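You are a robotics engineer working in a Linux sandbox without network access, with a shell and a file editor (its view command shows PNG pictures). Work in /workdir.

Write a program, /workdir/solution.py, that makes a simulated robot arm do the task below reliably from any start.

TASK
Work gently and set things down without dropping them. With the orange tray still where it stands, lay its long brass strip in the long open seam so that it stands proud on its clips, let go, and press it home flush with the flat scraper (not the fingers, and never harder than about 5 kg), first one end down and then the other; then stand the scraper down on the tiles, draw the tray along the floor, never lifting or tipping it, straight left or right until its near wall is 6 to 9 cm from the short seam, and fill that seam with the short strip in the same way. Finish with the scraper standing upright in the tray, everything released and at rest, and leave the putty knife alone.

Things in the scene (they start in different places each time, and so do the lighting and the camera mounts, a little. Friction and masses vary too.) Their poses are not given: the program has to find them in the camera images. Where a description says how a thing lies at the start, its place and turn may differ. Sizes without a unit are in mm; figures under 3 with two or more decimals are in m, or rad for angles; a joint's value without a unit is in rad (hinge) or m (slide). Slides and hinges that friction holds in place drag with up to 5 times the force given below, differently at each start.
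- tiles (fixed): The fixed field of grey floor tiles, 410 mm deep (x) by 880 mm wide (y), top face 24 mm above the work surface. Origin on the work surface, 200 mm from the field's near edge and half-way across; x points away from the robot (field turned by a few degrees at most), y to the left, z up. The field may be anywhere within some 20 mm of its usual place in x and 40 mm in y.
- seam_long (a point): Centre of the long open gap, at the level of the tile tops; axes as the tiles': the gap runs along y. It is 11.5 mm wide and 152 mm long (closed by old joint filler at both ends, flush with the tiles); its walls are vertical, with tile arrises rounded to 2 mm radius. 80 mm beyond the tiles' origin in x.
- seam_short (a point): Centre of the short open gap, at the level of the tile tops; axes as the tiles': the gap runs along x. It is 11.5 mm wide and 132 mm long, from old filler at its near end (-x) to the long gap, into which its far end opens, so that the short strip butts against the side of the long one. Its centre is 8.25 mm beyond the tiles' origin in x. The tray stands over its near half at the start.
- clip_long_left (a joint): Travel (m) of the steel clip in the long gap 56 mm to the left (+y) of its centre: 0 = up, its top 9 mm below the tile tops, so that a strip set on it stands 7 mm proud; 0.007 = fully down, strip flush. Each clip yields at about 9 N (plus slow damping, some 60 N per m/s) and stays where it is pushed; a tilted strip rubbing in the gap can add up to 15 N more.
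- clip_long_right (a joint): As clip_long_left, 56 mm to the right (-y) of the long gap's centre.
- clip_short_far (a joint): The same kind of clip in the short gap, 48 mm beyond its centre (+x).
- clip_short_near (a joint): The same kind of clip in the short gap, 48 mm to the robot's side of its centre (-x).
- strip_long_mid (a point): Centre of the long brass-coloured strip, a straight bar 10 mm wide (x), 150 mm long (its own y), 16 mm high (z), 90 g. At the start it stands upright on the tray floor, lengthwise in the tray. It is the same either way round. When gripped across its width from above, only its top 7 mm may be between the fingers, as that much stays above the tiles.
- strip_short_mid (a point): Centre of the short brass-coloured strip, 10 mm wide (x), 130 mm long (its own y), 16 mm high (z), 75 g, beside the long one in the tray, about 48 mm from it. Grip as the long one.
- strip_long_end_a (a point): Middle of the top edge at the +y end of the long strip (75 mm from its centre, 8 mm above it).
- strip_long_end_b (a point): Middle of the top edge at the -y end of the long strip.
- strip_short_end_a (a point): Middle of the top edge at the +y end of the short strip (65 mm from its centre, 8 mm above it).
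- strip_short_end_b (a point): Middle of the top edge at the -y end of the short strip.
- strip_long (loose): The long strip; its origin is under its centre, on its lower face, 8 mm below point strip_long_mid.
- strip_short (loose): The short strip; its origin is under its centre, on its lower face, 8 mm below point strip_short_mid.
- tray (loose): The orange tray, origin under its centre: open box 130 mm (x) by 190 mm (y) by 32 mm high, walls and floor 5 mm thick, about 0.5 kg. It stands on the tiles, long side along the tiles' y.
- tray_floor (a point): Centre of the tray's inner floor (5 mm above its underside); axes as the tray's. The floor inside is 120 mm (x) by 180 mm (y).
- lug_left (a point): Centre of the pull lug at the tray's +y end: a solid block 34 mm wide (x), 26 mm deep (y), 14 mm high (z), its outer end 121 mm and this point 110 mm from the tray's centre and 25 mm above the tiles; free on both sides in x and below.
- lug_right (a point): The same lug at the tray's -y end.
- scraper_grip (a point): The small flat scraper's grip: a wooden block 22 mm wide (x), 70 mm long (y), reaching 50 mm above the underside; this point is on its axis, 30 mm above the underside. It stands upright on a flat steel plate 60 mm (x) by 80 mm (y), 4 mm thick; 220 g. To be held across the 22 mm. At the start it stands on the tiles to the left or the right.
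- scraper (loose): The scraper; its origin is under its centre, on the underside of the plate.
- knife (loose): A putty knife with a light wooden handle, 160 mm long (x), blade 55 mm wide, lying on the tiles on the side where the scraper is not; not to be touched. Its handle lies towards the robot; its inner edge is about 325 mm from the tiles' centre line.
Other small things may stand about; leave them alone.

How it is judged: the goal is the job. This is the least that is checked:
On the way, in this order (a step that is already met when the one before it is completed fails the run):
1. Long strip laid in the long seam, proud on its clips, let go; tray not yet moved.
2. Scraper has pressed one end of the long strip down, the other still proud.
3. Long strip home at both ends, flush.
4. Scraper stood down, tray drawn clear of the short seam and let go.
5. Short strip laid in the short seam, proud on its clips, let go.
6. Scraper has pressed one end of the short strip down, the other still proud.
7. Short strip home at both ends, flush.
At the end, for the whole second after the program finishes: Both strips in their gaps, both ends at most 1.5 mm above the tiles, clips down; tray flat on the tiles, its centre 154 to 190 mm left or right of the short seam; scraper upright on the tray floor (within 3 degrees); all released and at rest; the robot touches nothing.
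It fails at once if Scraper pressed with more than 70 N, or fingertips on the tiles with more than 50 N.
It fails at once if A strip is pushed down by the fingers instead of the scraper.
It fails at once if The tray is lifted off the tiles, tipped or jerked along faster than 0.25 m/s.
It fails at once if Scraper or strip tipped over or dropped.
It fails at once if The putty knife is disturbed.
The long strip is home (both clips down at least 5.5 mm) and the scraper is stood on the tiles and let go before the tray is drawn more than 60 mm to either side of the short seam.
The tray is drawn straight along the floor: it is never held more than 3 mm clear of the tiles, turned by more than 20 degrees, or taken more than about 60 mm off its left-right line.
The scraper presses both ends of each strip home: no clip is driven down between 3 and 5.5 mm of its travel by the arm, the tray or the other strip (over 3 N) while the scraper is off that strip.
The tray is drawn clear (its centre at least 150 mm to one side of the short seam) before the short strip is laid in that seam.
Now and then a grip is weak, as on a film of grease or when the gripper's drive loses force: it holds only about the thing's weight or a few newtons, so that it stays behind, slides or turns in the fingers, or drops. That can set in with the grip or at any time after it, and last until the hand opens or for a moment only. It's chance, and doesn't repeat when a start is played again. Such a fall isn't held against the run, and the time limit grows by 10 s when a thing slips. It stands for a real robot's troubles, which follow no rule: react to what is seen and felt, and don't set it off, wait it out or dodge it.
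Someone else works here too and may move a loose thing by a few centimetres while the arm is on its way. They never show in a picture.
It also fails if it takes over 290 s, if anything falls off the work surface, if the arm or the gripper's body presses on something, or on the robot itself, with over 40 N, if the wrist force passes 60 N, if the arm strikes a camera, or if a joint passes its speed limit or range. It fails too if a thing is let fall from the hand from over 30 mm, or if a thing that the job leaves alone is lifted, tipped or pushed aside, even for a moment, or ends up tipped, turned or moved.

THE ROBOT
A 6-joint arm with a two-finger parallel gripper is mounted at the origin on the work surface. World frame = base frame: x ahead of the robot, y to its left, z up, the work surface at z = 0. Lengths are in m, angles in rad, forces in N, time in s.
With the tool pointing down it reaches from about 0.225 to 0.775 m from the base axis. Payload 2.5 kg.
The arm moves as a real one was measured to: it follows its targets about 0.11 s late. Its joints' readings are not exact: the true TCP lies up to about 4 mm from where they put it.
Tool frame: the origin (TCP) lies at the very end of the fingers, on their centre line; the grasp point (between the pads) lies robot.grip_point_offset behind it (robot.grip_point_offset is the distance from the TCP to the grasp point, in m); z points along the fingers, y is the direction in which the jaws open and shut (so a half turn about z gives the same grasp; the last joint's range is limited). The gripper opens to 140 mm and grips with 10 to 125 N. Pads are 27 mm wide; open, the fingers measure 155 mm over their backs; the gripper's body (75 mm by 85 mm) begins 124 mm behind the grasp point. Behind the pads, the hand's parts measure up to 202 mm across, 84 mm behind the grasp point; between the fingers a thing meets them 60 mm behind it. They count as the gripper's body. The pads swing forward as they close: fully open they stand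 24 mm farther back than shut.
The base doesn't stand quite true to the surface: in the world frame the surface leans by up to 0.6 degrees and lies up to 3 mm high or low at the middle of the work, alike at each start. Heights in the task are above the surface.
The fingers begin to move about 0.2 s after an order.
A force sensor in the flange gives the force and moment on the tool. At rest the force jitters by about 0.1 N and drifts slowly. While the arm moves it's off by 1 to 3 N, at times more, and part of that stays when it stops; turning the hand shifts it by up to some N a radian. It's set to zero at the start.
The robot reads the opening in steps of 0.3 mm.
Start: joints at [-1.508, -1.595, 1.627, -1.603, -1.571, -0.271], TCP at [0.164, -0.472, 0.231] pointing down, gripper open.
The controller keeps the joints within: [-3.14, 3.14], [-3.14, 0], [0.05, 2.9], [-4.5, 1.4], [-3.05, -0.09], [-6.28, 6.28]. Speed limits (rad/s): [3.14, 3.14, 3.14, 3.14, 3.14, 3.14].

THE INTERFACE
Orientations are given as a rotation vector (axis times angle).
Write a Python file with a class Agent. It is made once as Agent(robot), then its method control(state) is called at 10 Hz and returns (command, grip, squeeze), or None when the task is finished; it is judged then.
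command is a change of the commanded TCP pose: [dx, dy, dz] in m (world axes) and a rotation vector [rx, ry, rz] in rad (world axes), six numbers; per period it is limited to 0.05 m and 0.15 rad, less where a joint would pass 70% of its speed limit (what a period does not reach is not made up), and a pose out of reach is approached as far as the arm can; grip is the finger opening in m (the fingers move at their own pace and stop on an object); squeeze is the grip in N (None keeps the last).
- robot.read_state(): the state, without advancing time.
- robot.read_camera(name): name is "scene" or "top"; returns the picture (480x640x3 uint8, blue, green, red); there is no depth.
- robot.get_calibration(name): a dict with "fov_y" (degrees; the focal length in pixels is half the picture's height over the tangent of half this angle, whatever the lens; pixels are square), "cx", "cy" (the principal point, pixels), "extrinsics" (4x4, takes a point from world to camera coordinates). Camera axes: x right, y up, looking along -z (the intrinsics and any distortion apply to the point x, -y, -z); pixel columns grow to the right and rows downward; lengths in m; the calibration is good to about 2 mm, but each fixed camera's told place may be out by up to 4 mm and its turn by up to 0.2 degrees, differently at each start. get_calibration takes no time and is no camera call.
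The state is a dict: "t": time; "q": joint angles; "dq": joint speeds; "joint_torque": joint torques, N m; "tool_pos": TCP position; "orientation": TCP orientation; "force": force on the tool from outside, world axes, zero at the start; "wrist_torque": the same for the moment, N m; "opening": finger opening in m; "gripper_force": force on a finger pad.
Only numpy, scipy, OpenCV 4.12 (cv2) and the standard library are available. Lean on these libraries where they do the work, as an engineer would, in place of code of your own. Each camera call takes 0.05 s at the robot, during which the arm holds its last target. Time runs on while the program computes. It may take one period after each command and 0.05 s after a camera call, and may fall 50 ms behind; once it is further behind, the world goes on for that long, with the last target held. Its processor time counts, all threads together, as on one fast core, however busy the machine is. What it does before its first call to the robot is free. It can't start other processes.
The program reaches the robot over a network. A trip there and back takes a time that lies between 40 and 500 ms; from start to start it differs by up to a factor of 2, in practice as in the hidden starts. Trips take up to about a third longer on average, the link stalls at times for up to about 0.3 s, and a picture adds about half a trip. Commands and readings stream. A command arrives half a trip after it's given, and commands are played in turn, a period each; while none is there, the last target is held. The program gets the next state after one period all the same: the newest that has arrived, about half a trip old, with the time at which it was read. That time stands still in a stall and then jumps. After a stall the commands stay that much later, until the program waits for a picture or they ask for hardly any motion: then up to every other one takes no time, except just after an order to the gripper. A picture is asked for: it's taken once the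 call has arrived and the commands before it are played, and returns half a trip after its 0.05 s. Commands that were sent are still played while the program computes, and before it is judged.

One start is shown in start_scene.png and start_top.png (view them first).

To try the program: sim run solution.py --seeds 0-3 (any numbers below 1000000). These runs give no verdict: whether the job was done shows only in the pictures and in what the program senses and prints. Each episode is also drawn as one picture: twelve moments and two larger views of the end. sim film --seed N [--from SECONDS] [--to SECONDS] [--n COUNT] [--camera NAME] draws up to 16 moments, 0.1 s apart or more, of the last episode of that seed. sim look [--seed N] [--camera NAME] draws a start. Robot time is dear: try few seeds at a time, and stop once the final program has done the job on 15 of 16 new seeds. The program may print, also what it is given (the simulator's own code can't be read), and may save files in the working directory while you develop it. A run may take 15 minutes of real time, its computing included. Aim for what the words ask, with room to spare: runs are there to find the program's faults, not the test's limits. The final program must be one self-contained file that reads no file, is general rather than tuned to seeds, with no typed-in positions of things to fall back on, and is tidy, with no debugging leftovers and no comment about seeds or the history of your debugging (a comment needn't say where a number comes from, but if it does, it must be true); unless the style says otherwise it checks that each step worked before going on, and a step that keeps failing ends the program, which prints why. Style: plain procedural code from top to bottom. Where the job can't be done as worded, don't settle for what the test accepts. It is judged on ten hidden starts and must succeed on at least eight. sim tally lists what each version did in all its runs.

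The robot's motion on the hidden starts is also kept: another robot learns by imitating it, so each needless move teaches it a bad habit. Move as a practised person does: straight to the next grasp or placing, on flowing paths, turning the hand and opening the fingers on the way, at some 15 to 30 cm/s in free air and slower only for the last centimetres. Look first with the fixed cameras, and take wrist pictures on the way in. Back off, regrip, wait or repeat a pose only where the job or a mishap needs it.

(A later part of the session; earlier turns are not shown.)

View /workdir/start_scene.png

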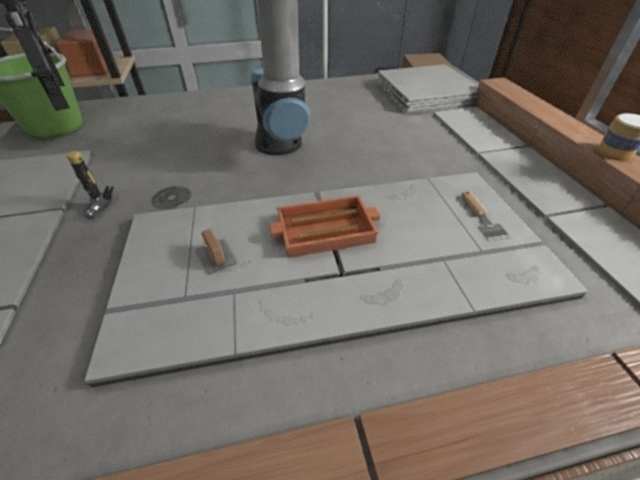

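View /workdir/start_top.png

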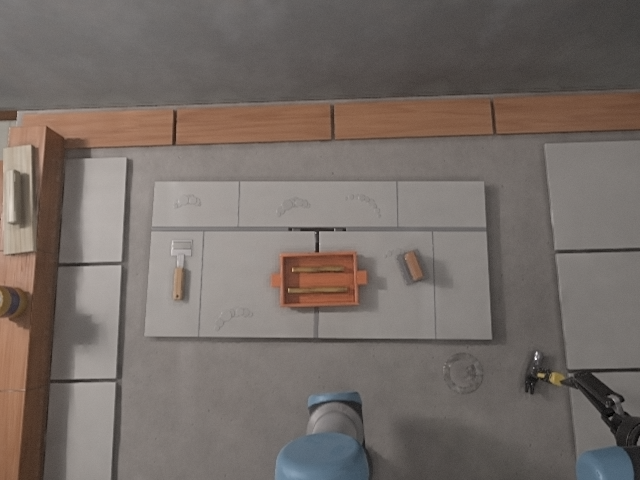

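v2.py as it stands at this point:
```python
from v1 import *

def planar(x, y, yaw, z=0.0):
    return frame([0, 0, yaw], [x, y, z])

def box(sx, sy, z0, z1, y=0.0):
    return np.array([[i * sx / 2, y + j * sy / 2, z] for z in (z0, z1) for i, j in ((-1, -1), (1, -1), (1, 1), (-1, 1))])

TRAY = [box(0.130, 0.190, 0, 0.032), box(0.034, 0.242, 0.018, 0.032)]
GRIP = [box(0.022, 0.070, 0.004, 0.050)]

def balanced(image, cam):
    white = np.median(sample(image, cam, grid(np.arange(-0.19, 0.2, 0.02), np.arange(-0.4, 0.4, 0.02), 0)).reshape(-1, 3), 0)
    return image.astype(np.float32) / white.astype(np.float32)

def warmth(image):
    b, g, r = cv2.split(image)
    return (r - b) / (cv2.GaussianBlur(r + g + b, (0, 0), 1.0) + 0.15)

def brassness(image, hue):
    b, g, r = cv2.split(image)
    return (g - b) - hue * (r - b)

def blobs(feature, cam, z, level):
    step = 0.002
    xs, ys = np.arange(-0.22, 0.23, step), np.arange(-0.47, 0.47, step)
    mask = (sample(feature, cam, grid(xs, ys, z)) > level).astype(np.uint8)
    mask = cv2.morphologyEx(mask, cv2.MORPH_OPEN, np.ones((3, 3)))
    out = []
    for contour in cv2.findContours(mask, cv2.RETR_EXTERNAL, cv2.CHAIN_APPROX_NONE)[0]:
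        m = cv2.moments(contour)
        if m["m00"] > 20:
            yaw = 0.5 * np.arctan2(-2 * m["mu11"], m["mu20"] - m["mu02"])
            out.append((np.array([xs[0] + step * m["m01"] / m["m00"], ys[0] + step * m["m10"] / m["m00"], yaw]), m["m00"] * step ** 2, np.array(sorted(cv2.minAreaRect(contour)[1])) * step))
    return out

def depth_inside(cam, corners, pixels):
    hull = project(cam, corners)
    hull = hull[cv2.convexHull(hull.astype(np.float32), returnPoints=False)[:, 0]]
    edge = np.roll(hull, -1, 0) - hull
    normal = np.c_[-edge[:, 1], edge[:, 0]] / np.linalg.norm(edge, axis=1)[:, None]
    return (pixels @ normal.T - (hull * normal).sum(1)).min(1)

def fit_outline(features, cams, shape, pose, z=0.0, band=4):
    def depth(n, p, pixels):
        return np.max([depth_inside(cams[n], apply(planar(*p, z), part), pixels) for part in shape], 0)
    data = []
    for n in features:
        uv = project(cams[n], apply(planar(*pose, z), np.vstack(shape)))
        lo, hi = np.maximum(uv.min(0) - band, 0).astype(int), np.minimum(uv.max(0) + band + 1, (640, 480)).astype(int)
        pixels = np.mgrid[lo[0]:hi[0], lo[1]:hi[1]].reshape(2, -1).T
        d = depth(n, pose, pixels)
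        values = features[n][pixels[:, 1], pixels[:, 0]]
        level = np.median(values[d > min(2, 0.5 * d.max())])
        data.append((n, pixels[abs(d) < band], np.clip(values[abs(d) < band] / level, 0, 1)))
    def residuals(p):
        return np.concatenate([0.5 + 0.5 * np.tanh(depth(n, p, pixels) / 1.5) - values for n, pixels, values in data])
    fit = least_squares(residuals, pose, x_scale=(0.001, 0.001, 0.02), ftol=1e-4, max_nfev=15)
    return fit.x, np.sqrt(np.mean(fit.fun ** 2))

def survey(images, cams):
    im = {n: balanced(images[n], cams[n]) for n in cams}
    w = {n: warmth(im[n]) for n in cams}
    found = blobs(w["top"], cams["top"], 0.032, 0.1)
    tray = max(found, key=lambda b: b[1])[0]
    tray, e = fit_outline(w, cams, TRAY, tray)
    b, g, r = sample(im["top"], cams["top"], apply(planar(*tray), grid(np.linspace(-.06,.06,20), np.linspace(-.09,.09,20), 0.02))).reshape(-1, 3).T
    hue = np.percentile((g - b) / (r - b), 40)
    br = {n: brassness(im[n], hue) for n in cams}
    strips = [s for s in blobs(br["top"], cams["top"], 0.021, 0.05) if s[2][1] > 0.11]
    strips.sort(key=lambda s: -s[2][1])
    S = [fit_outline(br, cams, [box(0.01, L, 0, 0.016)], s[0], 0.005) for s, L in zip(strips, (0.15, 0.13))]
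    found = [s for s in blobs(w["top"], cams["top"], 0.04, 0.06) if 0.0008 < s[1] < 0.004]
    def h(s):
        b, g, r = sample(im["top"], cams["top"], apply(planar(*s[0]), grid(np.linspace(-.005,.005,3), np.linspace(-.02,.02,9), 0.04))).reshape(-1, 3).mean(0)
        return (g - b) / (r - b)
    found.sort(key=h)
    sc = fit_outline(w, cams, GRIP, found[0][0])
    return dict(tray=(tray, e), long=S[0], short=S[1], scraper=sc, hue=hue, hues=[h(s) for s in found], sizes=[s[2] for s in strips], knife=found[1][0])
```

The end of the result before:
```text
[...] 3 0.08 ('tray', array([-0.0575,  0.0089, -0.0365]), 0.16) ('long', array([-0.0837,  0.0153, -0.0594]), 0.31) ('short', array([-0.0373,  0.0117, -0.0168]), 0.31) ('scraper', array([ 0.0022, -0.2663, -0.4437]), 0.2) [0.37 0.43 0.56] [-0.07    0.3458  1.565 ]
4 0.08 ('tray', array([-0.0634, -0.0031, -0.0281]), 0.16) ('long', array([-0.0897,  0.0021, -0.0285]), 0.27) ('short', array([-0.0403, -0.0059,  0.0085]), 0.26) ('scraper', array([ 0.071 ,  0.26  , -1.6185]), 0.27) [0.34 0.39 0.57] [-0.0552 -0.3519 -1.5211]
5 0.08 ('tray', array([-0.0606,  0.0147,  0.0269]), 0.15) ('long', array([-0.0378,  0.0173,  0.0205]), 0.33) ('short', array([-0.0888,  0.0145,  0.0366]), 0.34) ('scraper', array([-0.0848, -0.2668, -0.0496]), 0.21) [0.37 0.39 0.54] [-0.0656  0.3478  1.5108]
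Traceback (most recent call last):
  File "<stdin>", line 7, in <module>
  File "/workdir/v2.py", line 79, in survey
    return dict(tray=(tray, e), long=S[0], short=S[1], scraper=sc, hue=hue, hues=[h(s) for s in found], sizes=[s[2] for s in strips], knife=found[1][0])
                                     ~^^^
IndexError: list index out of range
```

```bash
cd /workdir; sed -i 's/blobs(br\["top"\], cams\["top"\], 0.021, 0.05)/blobs(br["top"], cams["top"], 0.021, 0.035)/' v2.py; cat > e1_body.py <<'E'
import pickle
np.set_printoptions(suppress=True,linewidth=200,precision=4)
class Agent:
    def __init__(s, robot):
        s.r=robot; s.st=robot.read_state(); s.pos=s.st['tool_pos'].copy(); s.rot=Rot.from_rotvec(s.st['orientation'])
        s.grip=0.14; s.sq=30; s.log=[]; s.pics=[]; s.tag=''; s.g=s.run()
    def control(s,st):
        s.st=st; s.log.append(dict(st,cmd=s.pos.copy(),tag=s.tag,crot=s.rot.as_rotvec()))
        try: return next(s.g)
        except StopIteration:
            pickle.dump(dict(log=s.log,pics=s.pics,F=s.F,cams=s.cams,sv=s.sv),open('/workdir/data/e1_%d.pkl'%int(s.F[0,3]*1000),'wb')); print('saved',int(s.F[0,3]*1000))
    def step(s,p,r=None):
        r=r or s.rot
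        c=np.r_[p-s.pos,(r*s.rot.inv()).as_rotvec()]; s.pos=p.copy(); s.rot=r
        return c,s.grip,s.sq
    def R(s,yaw):
        return Rot.from_matrix(s.F[:3,:3])*Rot.from_euler('z',yaw-np.pi/2)*Rot.from_euler('x',np.pi)
    def go(s,p,yaw,v=0.2):
        p=apply(s.F,p); p0=s.pos.copy(); r0=s.rot; d=(s.R(yaw)*r0.inv()).as_rotvec()
        n=int(max(np.linalg.norm(p-p0)/v*15,np.linalg.norm(d)*15,2))+1
        for i in range(1,n+1):
            u=i/n;u=u*u*(3-2*u); yield s.step(p0+(p-p0)*u,Rot.from_rotvec(d*u)*r0)
    def wait(s,n):
        for i in range(n): yield s.step(s.pos)
    def snap(s,tag):
        s.pics.append(dict(tag=tag,top=s.r.read_camera('top'),scene=s.r.read_camera('scene'),st=s.r.read_state(),cmd=s.pos.copy()))
    def here(s): return apply(np.linalg.inv(s.F),s.pos)
    def touch(s,v,lim,zmin):
        f0=s.st['force'][2]
        while s.st['force'][2]-f0<lim and s.here()[2]>zmin: yield s.step(s.pos-[0,0,v/10])
    def run(s):
        I={n:s.r.read_camera(n) for n in('top','scene')}
        s.F,s.cams=register(I,{n:s.r.get_calibration(n) for n in I}); s.sv=sv=survey(I,s.cams); print(sv)
        s.pics.append(dict(I,tag='start'))
        x,y,a=sv['long'][0]; s.grip=0.028; s.tag='go'
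        yield from s.go([x,y,0.07],a); yield from s.wait(4); s.snap('above strip')
        yield from s.go([x,y,0.013],a); yield from s.wait(3); s.tag='floor'
        yield from s.touch(0.005,3,-0.004); yield from s.wait(6); s.snap('floor')
        z=s.here()[2]; s.tag='up'
        for i in range(10): yield s.step(s.pos+[0,0,.0003])
        yield from s.go([x,y,z+0.013],a); s.tag='close'; s.grip=0; yield from s.wait(12); s.snap('closed')
        s.tag='lift'
        yield from s.go([x,y,0.065],a); yield from s.wait(4); s.snap('lifted')
        yield from s.go([0.08,0,0.065],0); yield from s.go([0.08,0,z+0.015],0); yield from s.wait(4); s.snap('hover')
        s.tag='insert'
        yield from s.touch(0.005,3,z-0.004); yield from s.wait(6); s.snap('in')
        s.tag='out'
        yield from s.go([0.08,0,0.05],0); yield from s.go([0.08,0,0.05],np.pi/2); yield from s.go([0.09,0,z+0.015],np.pi/2); yield from s.wait(4); s.snap('turned')
        yield from s.go([0.09,0,0.065],0);yield from s.go([x,y,0.065],a); yield from s.go([x,y,z+0.0135],a); s.grip=0.028; yield from s.wait(8); yield from s.go([x,y,0.1],a)
        x,y,a=sv['scraper'][0]; s.grip=0.07; s.tag='scraper'
        yield from s.go([x,y,0.09],a); yield from s.wait(4); s.snap('above scraper')
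        yield from s.go([x,y,z+0.012],a); s.grip=0; s.sq=80; yield from s.wait(12); s.snap('scraper closed')
        yield from s.go([x,y,z+0.015],a); yield from s.wait(5); s.tag='press'
        yield from s.touch(0.003,22,z+0.004); yield from s.wait(6); s.tag='unpress'
        for i in range(14): yield s.step(s.pos+[0,0,.0003])
        yield from s.go([x,y,z+0.012],a); s.grip=0.07; yield from s.wait(8); yield from s.go([x,y,0.1],a)
E
(cat v1.py; tail -n +2 v2.py; cat e1_body.py) > e1.py; sim run e1.py --seeds 1,5
```

```text
seed 1: ran (45.03 s, 0.29 s of it while the program computed)
  peaks (forces smoothed over 0.04 s; joint_speed as a share of its limit): {'wrist_N': 26.86, 'joint_speed': 0.32}
  printed:
    {'tray': (array([-0.0609, -0.0035, -0.0068]), np.float64(0.13585851699457974)), 'long': (array([-0.0371, -0.0081, -0.0059]), np.float64(0.19975827505141364)), 'short': (array([-0.0848,  0.005 , -0.0103]), np.float64(0.1812180122987729)), 'scraper': (array([ 0.0598,  0.3391, -1.2899]), np.float64(0.23492053685354364)), 'hue': np.float32(0.3148284), 'hues': [np.float32(0.3585987), np.float32(0.5642867)], 'sizes': [array([0.016, 0.148]), array([0.016, 0.132])], 'knife': array([-0.0762, -0.3512, -1.5106])}
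    saved 551
seed 5: ran (45.32 s, 0.23 s of it while the program computed)
  peaks (forces smoothed over 0.04 s; joint_speed as a share of its limit): {'wrist_N': 36.92, 'joint_speed': 0.31}
  printed:
    {'tray': (array([-0.0642, -0.0052, -0.038 ]), np.float64(0.1418091684992591)), 'long': (array([-0.0892,  0.0071, -0.0568]), np.float64(0.22965861926823228)), 'short': (array([-0.0446,  0.0015, -0.0139]), np.float64(0.2205383927808293)), 'scraper': (array([-0.0363, -0.2836, -1.4561]), np.float64(0.18411857287595745)), 'hue': np.float32(0.28262952), 'hues': [np.float32(0.38999832), np.float32(0.5718971)], 'sizes': [array([0.019 , 0.1525]), array([0.018, 0.132])], 'knife': array([-0.0796,  0.3464, -1.5202])}
    saved 513
seed 1 drawn, picture: /workdir/pics/film_14_1.png
seed 5 drawn, picture: /workdir/pics/film_14_5.png
2 run
```

```bash
cd /workdir; python3 - <<'E'
from v2 import *
import pickle
np.set_printoptions(suppress=True,linewidth=200,precision=2)
d=pickle.load(open('data/e1_551.pkl','rb'));Fi=np.linalg.inv(d['F'])
for i,l in enumerate(d['log']):
    if l['tag'] in('floor','up','close','insert','press','unpress') or i%6==0:
        print('%.2f'%l['t'],l['tag'],apply(Fi,l['cmd'])*1000,(l['tool_pos']-l['cmd'])*1000,l['force'],l['wrist_torque'],'%.1f %.1f'%(l['opening']*1000,l['gripper_force']))
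rows=[np.hstack([p['top'][100:400,160:560],p['scene'][60:360,140:540]]) for p in d['pics'][1:]]
rows.append(rows[0]*0)
cv2.imwrite('pics/a.png',np.vstack([np.hstack(rows[i:i+2]) for i in range(0,len(rows)-1,2)]))
E
```

View /workdir/pics/a.png

```text
0.00  [-421.62 -470.59  213.7 ] [0. 0. 0.] [0. 0. 0.] [0.01 0.01 0.  ] 140.0 0.0
1.33 go [-404.43 -449.91  207.27] [ -9.74 -13.62   3.8 ] [ 0.3  -0.27  0.92] [-0.05  0.01  0.01] 78.0 0.0
1.93 go [-359.23 -395.54  190.38] [-19.62 -27.52   7.75] [ 1.05  0.33 -0.29] [-0.02  0.02  0.  ] 28.1 0.0
2.53 go [-295.64 -319.05  166.61] [-25.56 -35.98  10.14] [-0.82  0.86  0.15] [-0.01  0.02 -0.01] 28.1 0.0
3.13 go [-223.25 -231.98  139.56] [-27.87 -39.32  11.05] [-1.15  0.11  0.91] [-0.01  0.02 -0.  ] 28.1 0.0
3.73 go [-151.66 -145.86  112.8 ] [-26.58 -37.52  10.55] [-0.07  0.34 -0.68] [0.   0.01 0.01] 28.1 0.0
4.33 go [-90.47 -72.26  89.93] [-21.67 -30.53   8.6 ] [-1.22 -0.52  0.61] [ 0.01  0.02 -0.02] 28.1 0.0
4.93 go [-49.27 -22.71  74.53] [-13.08 -18.37   5.17] [-1.24 -0.41 -0.23] [-0.    0.02 -0.01] 28.1 0.0
5.53 go [-37.14  -8.12  70.  ] [-1.29 -1.77  0.49] [-0.24 -0.05  0.53] [ 0. -0. -0.] 28.1 0.0
6.66 go [-37.14  -8.12  33.06] [-0.   -0.3  33.51] [-1.22 -0.3   1.4 ] [-0.03  0.04 -0.01] 28.1 0.0
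7.26 floor [-37.15  -8.12  12.5 ] [-0.06  0.01  0.52] [-1.21 -0.48  0.15] [-0.03  0.02 -0.02] 28.1 0.0
7.36 floor [-37.15  -8.13  12.  ] [-0.01  0.    0.99] [-1.37 -0.65  0.52] [-0.03  0.02 -0.03] 28.1 0.0
7.46 floor [-37.15  -8.13  11.5 ] [ 0.02 -0.    1.23] [-1.21 -0.6   0.62] [-0.03  0.02 -0.02] 28.1 0.0
7.56 floor [-37.16  -8.13  11.  ] [0.   0.   1.25] [-1.35 -0.52  0.31] [-0.03  0.03 -0.03] 28.1 0.0
7.66 floor [-37.16  -8.14  10.5 ] [ 0.   -0.    1.26] [-1.6  -0.51  0.61] [-0.02  0.03 -0.01] 28.1 0.0
7.76 floor [-37.16  -8.14  10.  ] [ 0.   -0.01  1.26] [-0.71 -0.72  0.6 ] [-0.04  0.02 -0.01] 28.1 0.0
7.86 floor [-37.16  -8.15   9.5 ] [-0.   -0.    1.26] [-0.58 -0.47  0.43] [-0.03  0.02  0.  ] 28.1 0.0
7.96 floor [-37.17  -8.15   9.  ] [ 0.   -0.    1.25] [-0.51 -0.66  0.34] [-0.04  0.02 -0.01] 28.1 0.0
8.05 floor [-37.17  -8.15   8.5 ] [-0.   -0.    1.29] [-0.65 -0.16  0.64] [-0.04  0.03  0.  ] 28.1 0.0
8.16 floor [-37.17  -8.16   8.  ] [ 0.01 -0.    1.26] [-0.04 -0.01  0.66] [-0.04  0.01 -0.  ] 28.1 0.0
8.26 floor [-37.17  -8.16   7.5 ] [ 0.   -0.    1.26] [-0.67 -0.39  0.69] [-0.03  0.02 -0.01] 28.1 0.0
8.36 floor [-37.18  -8.17   7.  ] [ 0.   -0.    1.26] [-0.49 -0.75  0.65] [-0.04  0.02 -0.02] 28.1 0.0
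8.46 floor [-37.18  -8.17   6.5 ] [ 0.   -0.    1.26] [-0.89 -0.31  0.71] [-0.04  0.03 -0.01] 28.1 0.0
8.56 floor [-37.18  -8.17   6.  ] [-0.    0.    1.25] [-0.93 -0.51  0.63] [-0.04  0.02 -0.01] 28.1 0.0
8.65 floor [-37.19  -8.18   5.5 ] [0.  0.  1.3] [-0.97 -0.14  0.52] [-0.04  0.03 -0.01] 28.1 0.0
8.76 floor [-37.19  -8.18   5.  ] [ 0.01 -0.    1.26] [-0.76 -0.09  0.75] [-0.03  0.03 -0.01] 28.1 0.0
8.85 floor [-37.19  -8.18   4.5 ] [-0.  -0.   1.3] [-0.81 -0.02  0.68] [-0.04  0.03 -0.01] 28.1 0.0
8.96 floor [-37.19  -8.19   4.  ] [0.   0.   1.25] [-1.39  0.06  0.42] [-0.04  0.03 -0.01] 28.1 0.0
9.06 floor [-37.2   -8.19   3.5 ] [ 0.   -0.    1.26] [-0.89 -0.17  0.38] [-0.04  0.02 -0.01] 28.1 0.0
9.16 floor [-37.2  -8.2   3. ] [-0.   -0.    1.25] [-0.75 -0.5   0.82] [-0.04  0.03 -0.01] 28.1 0.0
9.26 floor [-37.2  -8.2   2.5] [ 0.08 -0.01  1.45] [-4.18  0.57 10.21] [ 0.21  1.3  -0.02] 28.1 4.6
9.36 floor [-37.2  -8.2   2.5] [ 0.25 -0.05  1.37] [-6.32  0.69 17.26] [ 0.36  2.1  -0.03] 28.1 8.4
9.46 floor [-37.2  -8.2   2.5] [ 0.54 -0.11  1.3 ] [-7.52  0.98 23.37] [ 0.45  2.68 -0.03] 28.1 11.7
9.56 floor [-37.2  -8.2   2.5] [ 0.67 -0.13  1.29] [-7.48  1.03 24.99] [ 0.46  2.75 -0.03] 28.1 12.1
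9.65 floor [-37.2  -8.2   2.5] [ 0.69 -0.14  1.3 ] [-7.68  1.02 24.73] [ 0.45  2.76 -0.02] 28.1 12.1
9.76 floor [-37.2  -8.2   2.5] [ 0.69 -0.14  1.3 ] [-7.96  1.02 24.83] [ 0.46  2.76 -0.02] 28.1 12.1
9.86 floor [-37.2  -8.2   2.5] [ 0.69 -0.14  1.3 ] [-7.89  1.25 24.77] [ 0.46  2.76 -0.02] 28.1 12.1
10.47 up [-37.2  -8.2   2.8] [ 0.69 -0.14  1.  ] [-7.9   1.09 24.63] [ 0.45  2.75 -0.03] 28.1 12.1
10.57 up [-37.2  -8.2   3.1] [ 0.68 -0.14  0.7 ] [-7.66  0.9  23.96] [ 0.43  2.64 -0.03] 28.1 11.7
10.68 up [-37.2   -8.19   3.4 ] [ 0.64 -0.13  0.46] [-5.52  0.54 18.57] [ 0.29  1.89 -0.02] 28.1 9.0
10.78 up [-37.2   -8.19   3.7 ] [ 0.58 -0.12  0.21] [-3.04 -0.02 12.75] [ 0.13  1.03 -0.02] 28.1 6.2
10.88 up [-37.19  -8.19   4.  ] [ 0.52 -0.12 -0.04] [-0.74 -0.16  7.29] [-0.02  0.19 -0.  ] 28.1 3.4
10.97 up [-37.19  -8.19   4.3 ] [ 0.45 -0.11 -0.29] [ 1.11 -0.54  2.69] [-0.14 -0.5  -0.01] 28.1 1.1
11.07 up [-37.19  -8.18   4.6 ] [ 0.18 -0.04 -0.54] [-0.16 -0.3   0.74] [-0.05 -0.05 -0.  ] 28.1 0.1
11.17 up [-37.19  -8.18   4.9 ] [ 0.01 -0.   -0.71] [-0.01 -0.54  0.23] [-0.04  0.02 -0.02] 28.1 0.0
11.28 up [-37.19  -8.18   5.2 ] [ 0.   -0.   -0.73] [-0.64 -0.24 -0.  ] [-0.03  0.02 -0.01] 28.1 0.0
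11.38 up [-37.19  -8.18   5.5 ] [ 0.   -0.   -0.73] [ 0.19 -0.28  0.17] [-0.03  0.02  0.  ] 28.1 0.0
11.47 up [-37.18  -8.16   8.09] [-0.    0.01 -3.02] [-0.31 -0.77 -0.  ] [-0.03  0.02  0.  ] 28.1 0.0
11.57 up [-37.16  -8.13  12.91] [-0.02  0.02 -7.47] [-0.07 -0.62 -0.4 ] [-0.03  0.02 -0.01] 28.1 0.0
11.67 up [-37.14  -8.12  15.5 ] [-0.06  0.03 -8.57] [-0.71 -1.23 -1.04] [-0.03  0.02 -0.01] 28.1 0.0
11.78 close [-37.14  -8.12  15.5 ] [-0.03  0.01 -4.6 ] [-0.65 -0.01 -0.76] [-0.01  0.03 -0.02] 28.1 0.0
11.88 close [-37.14  -8.12  15.5 ] [ 0.08 -0.01 -1.29] [-0.89 -0.74  0.15] [-0.02  0.02 -0.  ] 28.1 0.0
11.97 close [-37.14  -8.12  15.5 ] [ 0.08 -0.02 -0.14] [-0.6  -0.83 -0.32] [-0.04  0.03 -0.01] 28.1 0.0
12.07 close [-37.14  -8.12  15.5 ] [ 0.04 -0.01 -0.  ] [-0.46 -0.69 -0.6 ] [-0.03  0.03 -0.01] 15.9 0.0
12.18 close [-37.14  -8.12  15.5 ] [ 0.19 -0.04  0.19] [-0.52 -0.78  1.87] [-0.02 -0.01 -0.  ] 7.5 31.4
12.28 close [-37.14  -8.12  15.5 ] [ 0.19 -0.04  0.19] [-0.17 -0.82  1.84] [-0.02 -0.02  0.01] 7.5 31.4
12.38 close [-37.14  -8.12  15.5 ] [ 0.19 -0.04  0.19] [-0.18 -0.77  1.79] [-0.02 -0.01  0.01] 7.5 31.4
12.47 close [-37.14  -8.12  15.5 ] [ 0.19 -0.04  0.19] [-0.22 -0.69  2.11] [-0.02 -0.01  0.01] 7.5 31.4
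12.57 close [-37.14  -8.12  15.5 ] [ 0.19 -0.04  0.19] [-0.25 -0.6   2.18] [-0.03 -0.01  0.01] 7.5 31.4
12.68 close [-37.14  -8.12  15.5 ] [ 0.19 -0.04  0.19] [ 0.09 -0.57  2.07] [-0.02 -0.    0.01] 7.5 31.4
12.78 close [-37.14  -8.12  15.5 ] [ 0.19 -0.04  0.19] [-0.13 -0.53  1.82] [-0.03 -0.01  0.  ] 7.5 31.4
12.88 close [-37.14  -8.12  15.5 ] [ 0.19 -0.04  0.19] [-0.15 -0.38  1.95] [-0.03 -0.02 -0.  ] 7.5 31.4
13.70 lift [-37.14  -8.12  57.27] [ -0.15   0.33 -36.78] [-0.71 -0.28 -3.93] [-0.02  0.02 -0.02] 7.5 31.1
14.82 lift [-33.13  -7.84  65.  ] [-4.05 -0.55 -0.1 ] [-0.75 -0.2  -1.18] [-0.02  0.03 -0.01] 7.5 31.1
15.42 lift [65.22 -1.02 65.  ] [-42.03  -6.07  -0.11] [-0.02 -0.86  0.31] [-0.03  0.03 -0.01] 7.5 31.1
16.02 lift [80.   0.  17.5] [ 0.09 -0.31 33.8 ] [-0.88 -0.38  0.72] [-0.04  0.01 -0.02] 7.5 31.1
17.05 insert [80. -0. 17.] [-0.07  0.01  0.41] [-0.8  -0.25 -0.47] [-0.03  0.03 -0.02] 7.5 31.1
17.14 insert [79.99 -0.01 16.5 ] [-0.07  0.02  0.89] [-0.78 -0.3  -0.69] [-0.01  0.03 -0.02] 7.5 31.1
17.25 insert [79.99 -0.01 16.  ] [-0.06  0.01  1.06] [-0.7  -0.03 -0.72] [-0.03  0.03 -0.01] 7.5 31.1
17.35 insert [79.99 -0.02 15.5 ] [-0.07  0.02  1.07] [-0.63 -0.15 -1.31] [-0.03  0.03 -0.01] 7.5 31.1
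17.45 insert [79.99 -0.02 15.  ] [-0.07  0.02  1.07] [-0.73  0.16 -0.4 ] [-0.03  0.04 -0.01] 7.5 31.1
17.55 insert [79.98 -0.02 14.5 ] [-0.07  0.01  1.09] [-0.67 -0.09 -0.81] [-0.03  0.03 -0.02] 7.5 31.1
17.65 insert [79.98 -0.03 14.  ] [-0.07  0.01  1.11] [-0.85 -0.26 -0.83] [-0.02  0.03 -0.02] 7.5 31.1
17.75 insert [79.98 -0.03 13.5 ] [-0.07  0.01  1.12] [-0.42  0.05 -0.47] [-0.02  0.03 -0.01] 7.5 31.1
17.85 insert [79.98 -0.03 13.  ] [-0.07  0.01  1.12] [-0.31  0.54 -0.35] [-0.02  0.03 -0.01] 7.5 31.1
17.95 insert [79.97 -0.04 12.5 ] [-0.07  0.02  1.12] [-0.81  0.49 -0.51] [-0.02  0.03 -0.02] 7.5 31.1
18.05 insert [79.97 -0.04 12.  ] [-0.07  0.02  1.12] [-0.78  0.41 -0.44] [-0.02  0.04 -0.01] 7.5 31.1
18.15 insert [79.97 -0.05 11.5 ] [-0.07  0.01  1.12] [-0.66  0.01 -0.64] [-0.03  0.04 -0.01] 7.5 31.1
18.25 insert [79.96 -0.05 11.  ] [-0.07  0.01  1.12] [-0.37 -0.44 -0.1 ] [-0.03  0.02 -0.01] 7.5 31.1
18.35 insert [79.96 -0.05 10.5 ] [-0.07  0.02  1.12] [-0.44 -0.38 -0.16] [-0.04  0.04 -0.01] 7.5 31.1
18.45 insert [79.96 -0.06 10.  ] [-0.07  0.02  1.12] [-1.39 -0.11 -0.21] [-0.04  0.04 -0.01] 7.5 31.1
18.55 insert [79.96 -0.06  9.5 ] [-0.07  0.02  1.12] [-1.08 -0.19 -0.28] [-0.03  0.03 -0.01] 7.5 31.1
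18.65 insert [79.95 -0.07  9.  ] [-0.07  0.01  1.13] [-0.77 -0.19 -0.48] [-0.04  0.03 -0.  ] 7.5 31.1
18.75 insert [79.95 -0.07  8.5 ] [-0.07  0.02  1.16] [-0.51 -0.66 -0.31] [-0.03  0.03 -0.01] 7.5 31.1
18.84 insert [79.95 -0.07  8.  ] [-0.06  0.01  1.21] [-0.68 -0.28 -0.6 ] [-0.03  0.03 -0.01] 7.5 31.1
18.95 insert [79.94 -0.08  7.5 ] [-0.07  0.01  1.17] [-0.18 -0.74 -0.83] [-0.04  0.03 -0.01] 7.5 31.1
19.05 insert [79.94 -0.08  7.  ] [-0.07  0.01  1.17] [-0.36 -0.54 -0.76] [-0.04  0.03 -0.  ] 7.5 31.1
19.15 insert [79.94 -0.08  6.5 ] [-0.07  0.02  1.16] [-0.59 -1.2  -0.86] [-0.03  0.03 -0.01] 7.5 31.1
19.25 insert [79.94 -0.09  6.  ] [-0.07  0.01  1.16] [-0.31 -1.15  0.09] [-0.03  0.02 -0.01] 7.5 31.1
19.33 insert [79.93 -0.09  5.5 ] [-0.07  0.01  1.25] [-0.45 -0.92 -0.42] [-0.03  0.03 -0.  ] 7.5 31.1
19.45 insert [79.93 -0.1   5.  ] [-0.07  0.01  1.16] [-0.14 -1.37 -0.51] [-0.03  0.03  0.  ] 7.5 31.1
19.55 insert [79.93 -0.1   4.5 ] [-0.07  0.01  1.16] [-0.2  -0.74 -0.84] [-0.04  0.04 -0.01] 7.5 31.1
19.65 insert [79.93 -0.1   4.  ] [-0.07  0.02  1.16] [-0.4  -0.75 -0.67] [-0.02  0.02 -0.01] 7.5 31.1
19.75 insert [79.92 -0.11  3.5 ] [-0.07  0.01  1.16] [-0.85 -1.04 -0.74] [-0.02  0.03 -0.01] 7.5 31.1
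19.85 insert [79.92 -0.11  3.  ] [-0.07  0.01  1.16] [-0.73 -1.01 -0.83] [-0.03  0.02 -0.01] 7.5 31.1
19.95 insert [79.92 -0.11  2.5 ] [-0.07  0.01  1.16] [-0.71 -0.79 -0.74] [-0.03  0.03 -0.01] 7.5 31.1
20.05 insert [79.91 -0.12  2.  ] [-0.07  0.01  1.15] [-1.03 -0.79 -0.92] [-0.02  0.03 -0.01] 7.5 31.1
20.15 insert [79.91 -0.12  1.5 ] [-0.06  0.01  1.17] [-1.02 -0.79 -1.07] [-0.02  0.02 -0.  ] 7.5 31.1
20.25 insert [79.91 -0.13  1.  ] [-0.06  0.01  1.17] [-0.65 -0.79 -0.96] [-0.03  0.02 -0.01] 7.5 31.1
20.35 insert [79.91 -0.13  0.5 ] [-0.07  0.02  1.16] [-0.63 -0.7  -1.24] [-0.02  0.03 -0.01] 7.5 31.1
20.45 insert [79.9  -0.13  0.  ] [-0.06  0.01  1.17] [-0.81 -0.21  1.58] [ 0.03  0.18 -0.02] 7.5 31.4
20.55 insert [79.9  -0.14 -0.5 ] [ 0.21 -0.02  1.57] [-1.83 -0.52  5.98] [ 0.05  0.46 -0.01] 7.5 31.7
20.65 insert [79.9  -0.14 -0.5 ] [ 0.45 -0.04  1.48] [-2.83 -0.46 10.81] [ 0.14  0.8  -0.01] 7.5 32.2
20.75 insert [79.9  -0.14 -0.5 ] [ 0.64 -0.04  1.39] [-4.64 -0.45 16.04] [0.23 1.33 0.04] 7.5 32.6
20.85 insert [79.9  -0.14 -0.5 ] [ 0.69 -0.04  1.38] [-5.18 -0.38 16.88] [0.24 1.47 0.06] 7.5 32.7
20.94 insert [79.9  -0.14 -0.5 ] [ 0.7  -0.04  1.38] [-5.21 -0.34 16.78] [0.24 1.54 0.05] 7.5 32.7
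21.05 insert [79.9  -0.14 -0.5 ] [ 0.7  -0.04  1.39] [-5.26 -0.39 17.04] [0.23 1.55 0.05] 7.5 32.7
21.15 insert [79.9  -0.14 -0.5 ] [ 0.7  -0.04  1.39] [-5.29 -0.43 16.72] [0.24 1.54 0.04] 7.5 32.7
21.87 out [79.95 -0.07 24.75] [  0.64   0.11 -23.62] [-0.48 -1.53  2.81] [-0.01 -0.13  0.02] 7.5 31.4
22.47 out [80.  0. 50.] [-0.01  0.01 -0.11] [-0.63 -0.17 -0.67] [-0.03  0.03 -0.01] 7.5 31.1
23.07 out [80.  0. 50.] [-0.07  0.01 -0.1 ] [ 0.51  1.52 -1.08] [-0.02  0.02  0.01] 7.5 31.1
23.67 out [80.  0. 50.] [-0.07  0.01 -0.1 ] [ 1.01  1.87 -0.87] [-0.01  0.02  0.05] 7.5 31.1
24.27 out [80.  0. 50.] [-0.07  0.01 -0.1 ] [ 1.65  3.82 -0.42] [-0.01  0.01  0.07] 7.5 31.1
24.87 out [90.   0.  17.5] [-4.71 -0.49 16.08] [ 1.5   4.31 -0.61] [-0.01 -0.03  0.07] 7.5 31.1
25.98 out [90.    0.   19.54] [-0.07  0.03 -2.  ] [ 1.88  4.72 -0.53] [-0.02 -0.    0.08] 7.5 31.1
26.57 out [90.    0.   32.53] [-0.04  0.06 -6.74] [ 1.34  3.42 -1.89] [-0.02  0.02  0.07] 7.5 31.1
27.18 out [90.    0.   49.97] [-0.02  0.07 -7.38] [ 0.54  1.64 -1.39] [0.   0.03 0.03] 7.5 31.1
27.78 out [90.    0.   62.96] [-0.03  0.04 -4.48] [-0.52  0.43 -0.79] [-0.02  0.03 -0.01] 7.5 31.1
28.35 out [62.54 -1.75 65.  ] [26.1   3.58 -0.02] [ 0.72 -0.44 -1.25] [-0.02 -0.02  0.  ] 7.5 31.1
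28.98 out [-33.58  -7.89  65.  ] [34.09  4.58  0.3 ] [-0.34  0.26 -0.18] [-0.05  0.08  0.01] 7.5 31.1
29.58 out [-37.14  -8.12  16.  ] [ 0.05 -0.13 16.28] [ 0.7  -0.94 -2.54] [-0.02  0.01 -0.  ] 7.5 31.1
30.18 out [-37.14  -8.12  16.  ] [0.01 0.   0.  ] [-1.22 -0.36 -0.61] [-0.03  0.03 -0.01] 28.1 0.0
30.78 out [-37.14  -8.12  83.35] [  0.16   0.33 -42.41] [-2.05 -0.77  0.28] [-0.02  0.03 -0.01] 28.1 0.0
31.38 scraper [-31.77  11.12  99.45] [ -3.21 -16.17   0.3 ] [-0.8  -1.2   0.33] [-0.08  0.05  0.  ] 38.0 0.0
31.98 scraper [-8.88 93.12 97.08] [ -8.1  -40.51   0.8 ] [-1.8  -0.6  -0.32] [-0.07  0.04 -0.02] 69.8 0.0
32.58 scraper [ 21.64 202.46  93.94] [ -9.43 -47.39   0.97] [-2.9  -0.64 -0.75] [-0.03  0.03 -0.04] 69.8 0.0
33.18 scraper [ 48.35 298.13  91.18] [ -7.32 -36.7    0.75] [-3.89 -0.07  1.32] [-0.01  0.06 -0.02] 69.8 0.0
33.78 scraper [ 59.8  339.13  90.  ] [-1.73 -8.51  0.18] [-4.36  1.08 -0.33] [ 0.02  0.03 -0.03] 69.8 0.0
34.91 scraper [ 59.8  339.13  70.43] [-0.03 -0.13 19.33] [-4.43  0.23  0.88] [-0.03  0.04 -0.01] 69.8 0.0
35.51 scraper [ 59.8  339.13  14.5 ] [-0.25 -0.12  2.86] [-4.28  0.47 -0.41] [-0.02  0.04 -0.02] 69.8 0.0
36.11 scraper [ 59.8  339.13  14.5 ] [0.27 0.15 0.44] [-4.89  1.04  3.43] [ 0.07  0.02 -0.02] 19.3 80.7
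37.23 scraper [ 59.8  339.13  16.72] [ 0.27  0.17 -1.77] [-4.78  1.51  2.44] [ 0.13 -0.13 -0.02] 19.3 80.7
37.83 scraper [ 59.8  339.13  17.5 ] [-0.17 -0.07 -0.28] [-4.75  0.85 -2.55] [-0.04  0.03 -0.02] 19.3 80.1
37.93 press [ 59.8  339.13  17.2 ] [-0.17 -0.07  0.02] [-4.6   1.11 -2.72] [-0.03  0.04 -0.02] 19.3 80.1
38.03 press [ 59.8  339.12  16.9 ] [-0.17 -0.07  0.31] [-4.65  0.59 -2.69] [-0.03  0.04 -0.02] 19.3 80.1
38.13 press [ 59.79 339.12  16.6 ] [-0.16 -0.06  0.46] [-4.41  1.04 -2.9 ] [-0.03  0.03 -0.01] 19.3 80.1
38.23 press [ 59.79 339.12  16.3 ] [-0.17 -0.07  0.47] [-4.09  1.1  -2.98] [-0.02  0.04 -0.03] 19.3 80.1
38.33 press [ 59.79 339.12  16.  ] [-0.17 -0.07  0.47] [-4.44  0.88 -2.55] [-0.04  0.04 -0.02] 19.3 80.1
38.43 press [ 59.79 339.11  15.7 ] [-0.17 -0.07  0.47] [-4.27  0.51 -2.61] [-0.03  0.03 -0.01] 19.3 80.1
38.52 press [ 59.79 339.11  15.4 ] [-0.18 -0.07  0.52] [-3.99  0.66 -2.5 ] [-0.03  0.04 -0.02] 19.3 80.1
38.63 press [ 59.79 339.11  15.1 ] [-0.17 -0.07  0.47] [-4.16  0.91 -2.64] [-0.03  0.04 -0.02] 19.3 80.1
38.73 press [ 59.78 339.11  14.8 ] [-0.17 -0.07  0.47] [-4.01  0.9  -2.23] [-0.03  0.05 -0.02] 19.3 80.1
38.83 press [ 59.78 339.11  14.5 ] [-0.14 -0.06  0.53] [-4.15  1.07 -0.86] [-0.04  0.08 -0.02] 19.3 80.3
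38.93 press [ 59.78 339.1   14.2 ] [-0.    0.    0.77] [-4.87  0.86  2.02] [-0.11  0.22 -0.02] 19.3 80.5
39.02 press [ 59.78 339.1   13.9 ] [0.1  0.05 1.03] [-5.29  0.42  4.09] [-0.18  0.37 -0.03] 19.3 80.7
39.13 press [ 59.78 339.1   13.6 ] [0.24 0.1  1.29] [-5.93  0.34  6.68] [-0.26  0.53 -0.02] 19.3 80.9
39.23 press [ 59.78 339.1   13.3 ] [0.35 0.15 1.55] [-6.    0.2   9.49] [-0.32  0.67 -0.02] 19.3 81.2
39.33 press [ 59.77 339.09  13.  ] [0.47 0.2  1.81] [-6.77  0.32 11.85] [-0.39  0.83 -0.03] 19.3 81.5
39.43 press [ 59.77 339.09  12.7 ] [0.59 0.25 2.06] [-7.01  0.   14.28] [-0.46  0.98 -0.01] 19.3 81.7
39.53 press [ 59.77 339.09  12.4 ] [0.72 0.3  2.33] [-7.72 -0.48 16.71] [-0.53  1.13 -0.01] 19.3 82.0
39.63 press [ 59.77 339.09  12.1 ] [0.83 0.35 2.59] [-7.76 -0.46 19.09] [-0.58  1.29 -0.02] 19.3 82.3
39.73 press [ 59.77 339.08  11.8 ] [0.95 0.39 2.85] [-8.68 -0.21 21.24] [-0.66  1.43 -0.01] 19.3 82.5
39.83 press [ 59.77 339.08  11.8 ] [1.06 0.44 2.81] [-9.11 -0.9  23.65] [-0.71  1.57 -0.  ] 19.3 82.8
39.85 press [ 59.77 339.08  11.8 ] [1.1  0.44 2.79] [-9.23 -0.77 23.92] [-0.73  1.61 -0.02] 19.3 82.9
40.03 press [ 59.77 339.08  11.8 ] [1.24 0.52 2.76] [-9.49 -1.07 26.45] [-0.8   1.74 -0.02] 19.3 83.1
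40.13 press [ 59.77 339.08  11.8 ] [1.24 0.52 2.76] [-9.76 -1.02 26.48] [-0.8   1.76 -0.02] 19.3 83.1
40.23 press [ 59.77 339.08  11.8 ] [1.25 0.5  2.75] [-9.82 -1.15 25.97] [-0.81  1.77 -0.02] 19.3 83.1
40.33 press [ 59.77 339.08  11.8 ] [1.24 0.52 2.76] [-10.04  -1.16  26.14] [-0.79  1.75 -0.02] 19.3 83.1
40.43 unpress [ 59.77 339.09  12.1 ] [1.24 0.51 2.46] [-9.65 -1.11 26.32] [-0.8   1.76 -0.02] 19.3 83.1
40.53 unpress [ 59.77 339.09  12.4 ] [1.24 0.52 2.16] [-9.99 -0.99 26.47] [-0.79  1.76 -0.02] 19.3 83.1
40.63 unpress [ 59.77 339.09  12.7 ] [1.23 0.51 1.88] [-9.06 -0.71 24.78] [-0.69  1.52 -0.03] 19.3 83.1
40.73 unpress [ 59.77 339.09  13.  ] [1.22 0.5  1.62] [-7.39 -0.24 21.54] [-0.45  1.01 -0.  ] 19.3 82.8
40.83 unpress [ 59.78 339.1   13.3 ] [1.2  0.5  1.37] [-5.87  1.24 18.05] [-0.18  0.48  0.  ] 19.3 82.4
40.93 unpress [ 59.78 339.1   13.6 ] [1.19 0.5  1.11] [-4.17  1.61 14.84] [ 0.07 -0.05  0.  ] 19.3 82.1
41.03 unpress [ 59.78 339.1   13.9 ] [1.17 0.48 0.85] [-2.3   2.12 12.13] [ 0.27 -0.48 -0.02] 19.3 81.7
41.12 unpress [ 59.78 339.1   14.2 ] [1.05 0.41 0.58] [-2.42  2.15 10.28] [ 0.21 -0.44 -0.03] 19.3 81.6
41.23 unpress [ 59.78 339.11  14.5 ] [0.87 0.32 0.33] [-2.96  1.89  8.29] [ 0.15 -0.36 -0.04] 19.3 81.3
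41.33 unpress [ 59.78 339.11  14.8 ] [0.7  0.24 0.07] [-3.47  1.91  6.52] [ 0.12 -0.31 -0.02] 19.3 81.0
41.43 unpress [ 59.79 339.11  15.1 ] [ 0.51  0.18 -0.19] [-4.19  1.88  4.31] [ 0.08 -0.23 -0.02] 19.3 80.8
41.53 unpress [ 59.79 339.11  15.4 ] [ 0.33  0.1  -0.45] [-4.43  1.78  2.56] [ 0.05 -0.15 -0.03] 19.3 80.6
41.62 unpress [ 59.79 339.11  15.7 ] [ 0.16  0.05 -0.71] [-4.37  1.35  0.45] [ 0.03 -0.09 -0.02] 19.3 80.4
41.73 unpress [ 59.79 339.12  16.  ] [-0.03 -0.01 -0.96] [-5.09  1.3  -1.12] [-0.01 -0.01 -0.03] 19.3 80.2
41.83 unpress [ 59.79 339.12  15.61] [-0.17 -0.07 -0.46] [-5.03  1.2  -1.77] [-0.03  0.05 -0.02] 19.3 80.1
41.92 unpress [ 59.8  339.13  14.89] [-0.19 -0.09  0.5 ] [-5.    0.96 -1.7 ] [-0.03  0.05 -0.02] 19.3 80.1
42.03 unpress [ 59.8  339.13  14.5 ] [-0.16 -0.08  1.1 ] [-4.59  1.46 -1.84] [-0.02  0.05 -0.03] 19.3 80.1
42.13 unpress [ 59.8  339.13  14.5 ] [-0.16 -0.07  0.77] [-5.04  1.18 -1.46] [-0.03  0.06 -0.03] 19.3 80.1
42.23 unpress [ 59.8  339.13  14.5 ] [-0.01 -0.01  0.46] [-5.78  0.56  3.15] [-0.13  0.27 -0.03] 19.3 80.5
42.33 unpress [ 59.8  339.13  14.5 ] [0.14 0.06 0.43] [-5.96  0.76  4.84] [-0.2   0.39 -0.02] 19.3 80.7
42.43 unpress [ 59.8  339.13  14.5 ] [0.17 0.07 0.44] [-6.08  0.51  4.74] [-0.21  0.41 -0.02] 19.3 80.7
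42.53 unpress [ 59.8  339.13  14.5 ] [-0.01  0.    0.04] [-4.84  1.29 -0.18] [-0.03  0.05 -0.02] 41.7 0.0
42.63 unpress [ 59.8  339.13  14.5 ] [-0. -0.  0.] [-5.    1.07  0.21] [-0.03  0.05 -0.03] 66.8 0.0
42.73 unpress [ 59.8  339.13  14.5 ] [-0. -0.  0.] [-5.21  1.6   0.05] [-0.02  0.05 -0.01] 69.8 0.0
42.83 unpress [ 59.8  339.13  14.5 ] [-0. -0.  0.] [-5.27  1.45  0.05] [-0.03  0.05 -0.03] 69.8 0.0
42.93 unpress [ 59.8  339.13  19.24] [ 0.03  0.04 -4.73] [-5.05  1.21 -0.33] [-0.03  0.05 -0.03] 69.8 0.0
43.03 unpress [ 59.8  339.13  31.45] [  0.08   0.13 -16.95] [-5.06  1.38 -0.03] [-0.03  0.05 -0.02] 69.8 0.0
43.13 unpress [ 59.8  339.13  48.15] [  0.03   0.2  -32.83] [-5.35  1.23 -0.58] [-0.02  0.05 -0.03] 69.8 0.0
43.23 unpress [ 59.8  339.13  66.35] [ -0.     0.25 -46.52] [-6.41  1.73 -1.96] [-0.03  0.05 -0.03] 69.8 0.0
43.33 unpress [ 59.8  339.13  83.05] [  0.12   0.31 -50.92] [-4.92  1.37 -1.12] [-0.03  0.04 -0.03] 69.8 0.0
43.43 unpress [ 59.8  339.13  95.26] [  0.25   0.37 -47.05] [-5.2   0.74 -0.35] [-0.03  0.04 -0.02] 69.8 0.0
43.53 unpress [ 59.8  339.13 100.  ] [  0.31   0.34 -34.15] [-6.79  1.51 -0.1 ] [-0.03  0.04 -0.01] 69.8 0.0
```

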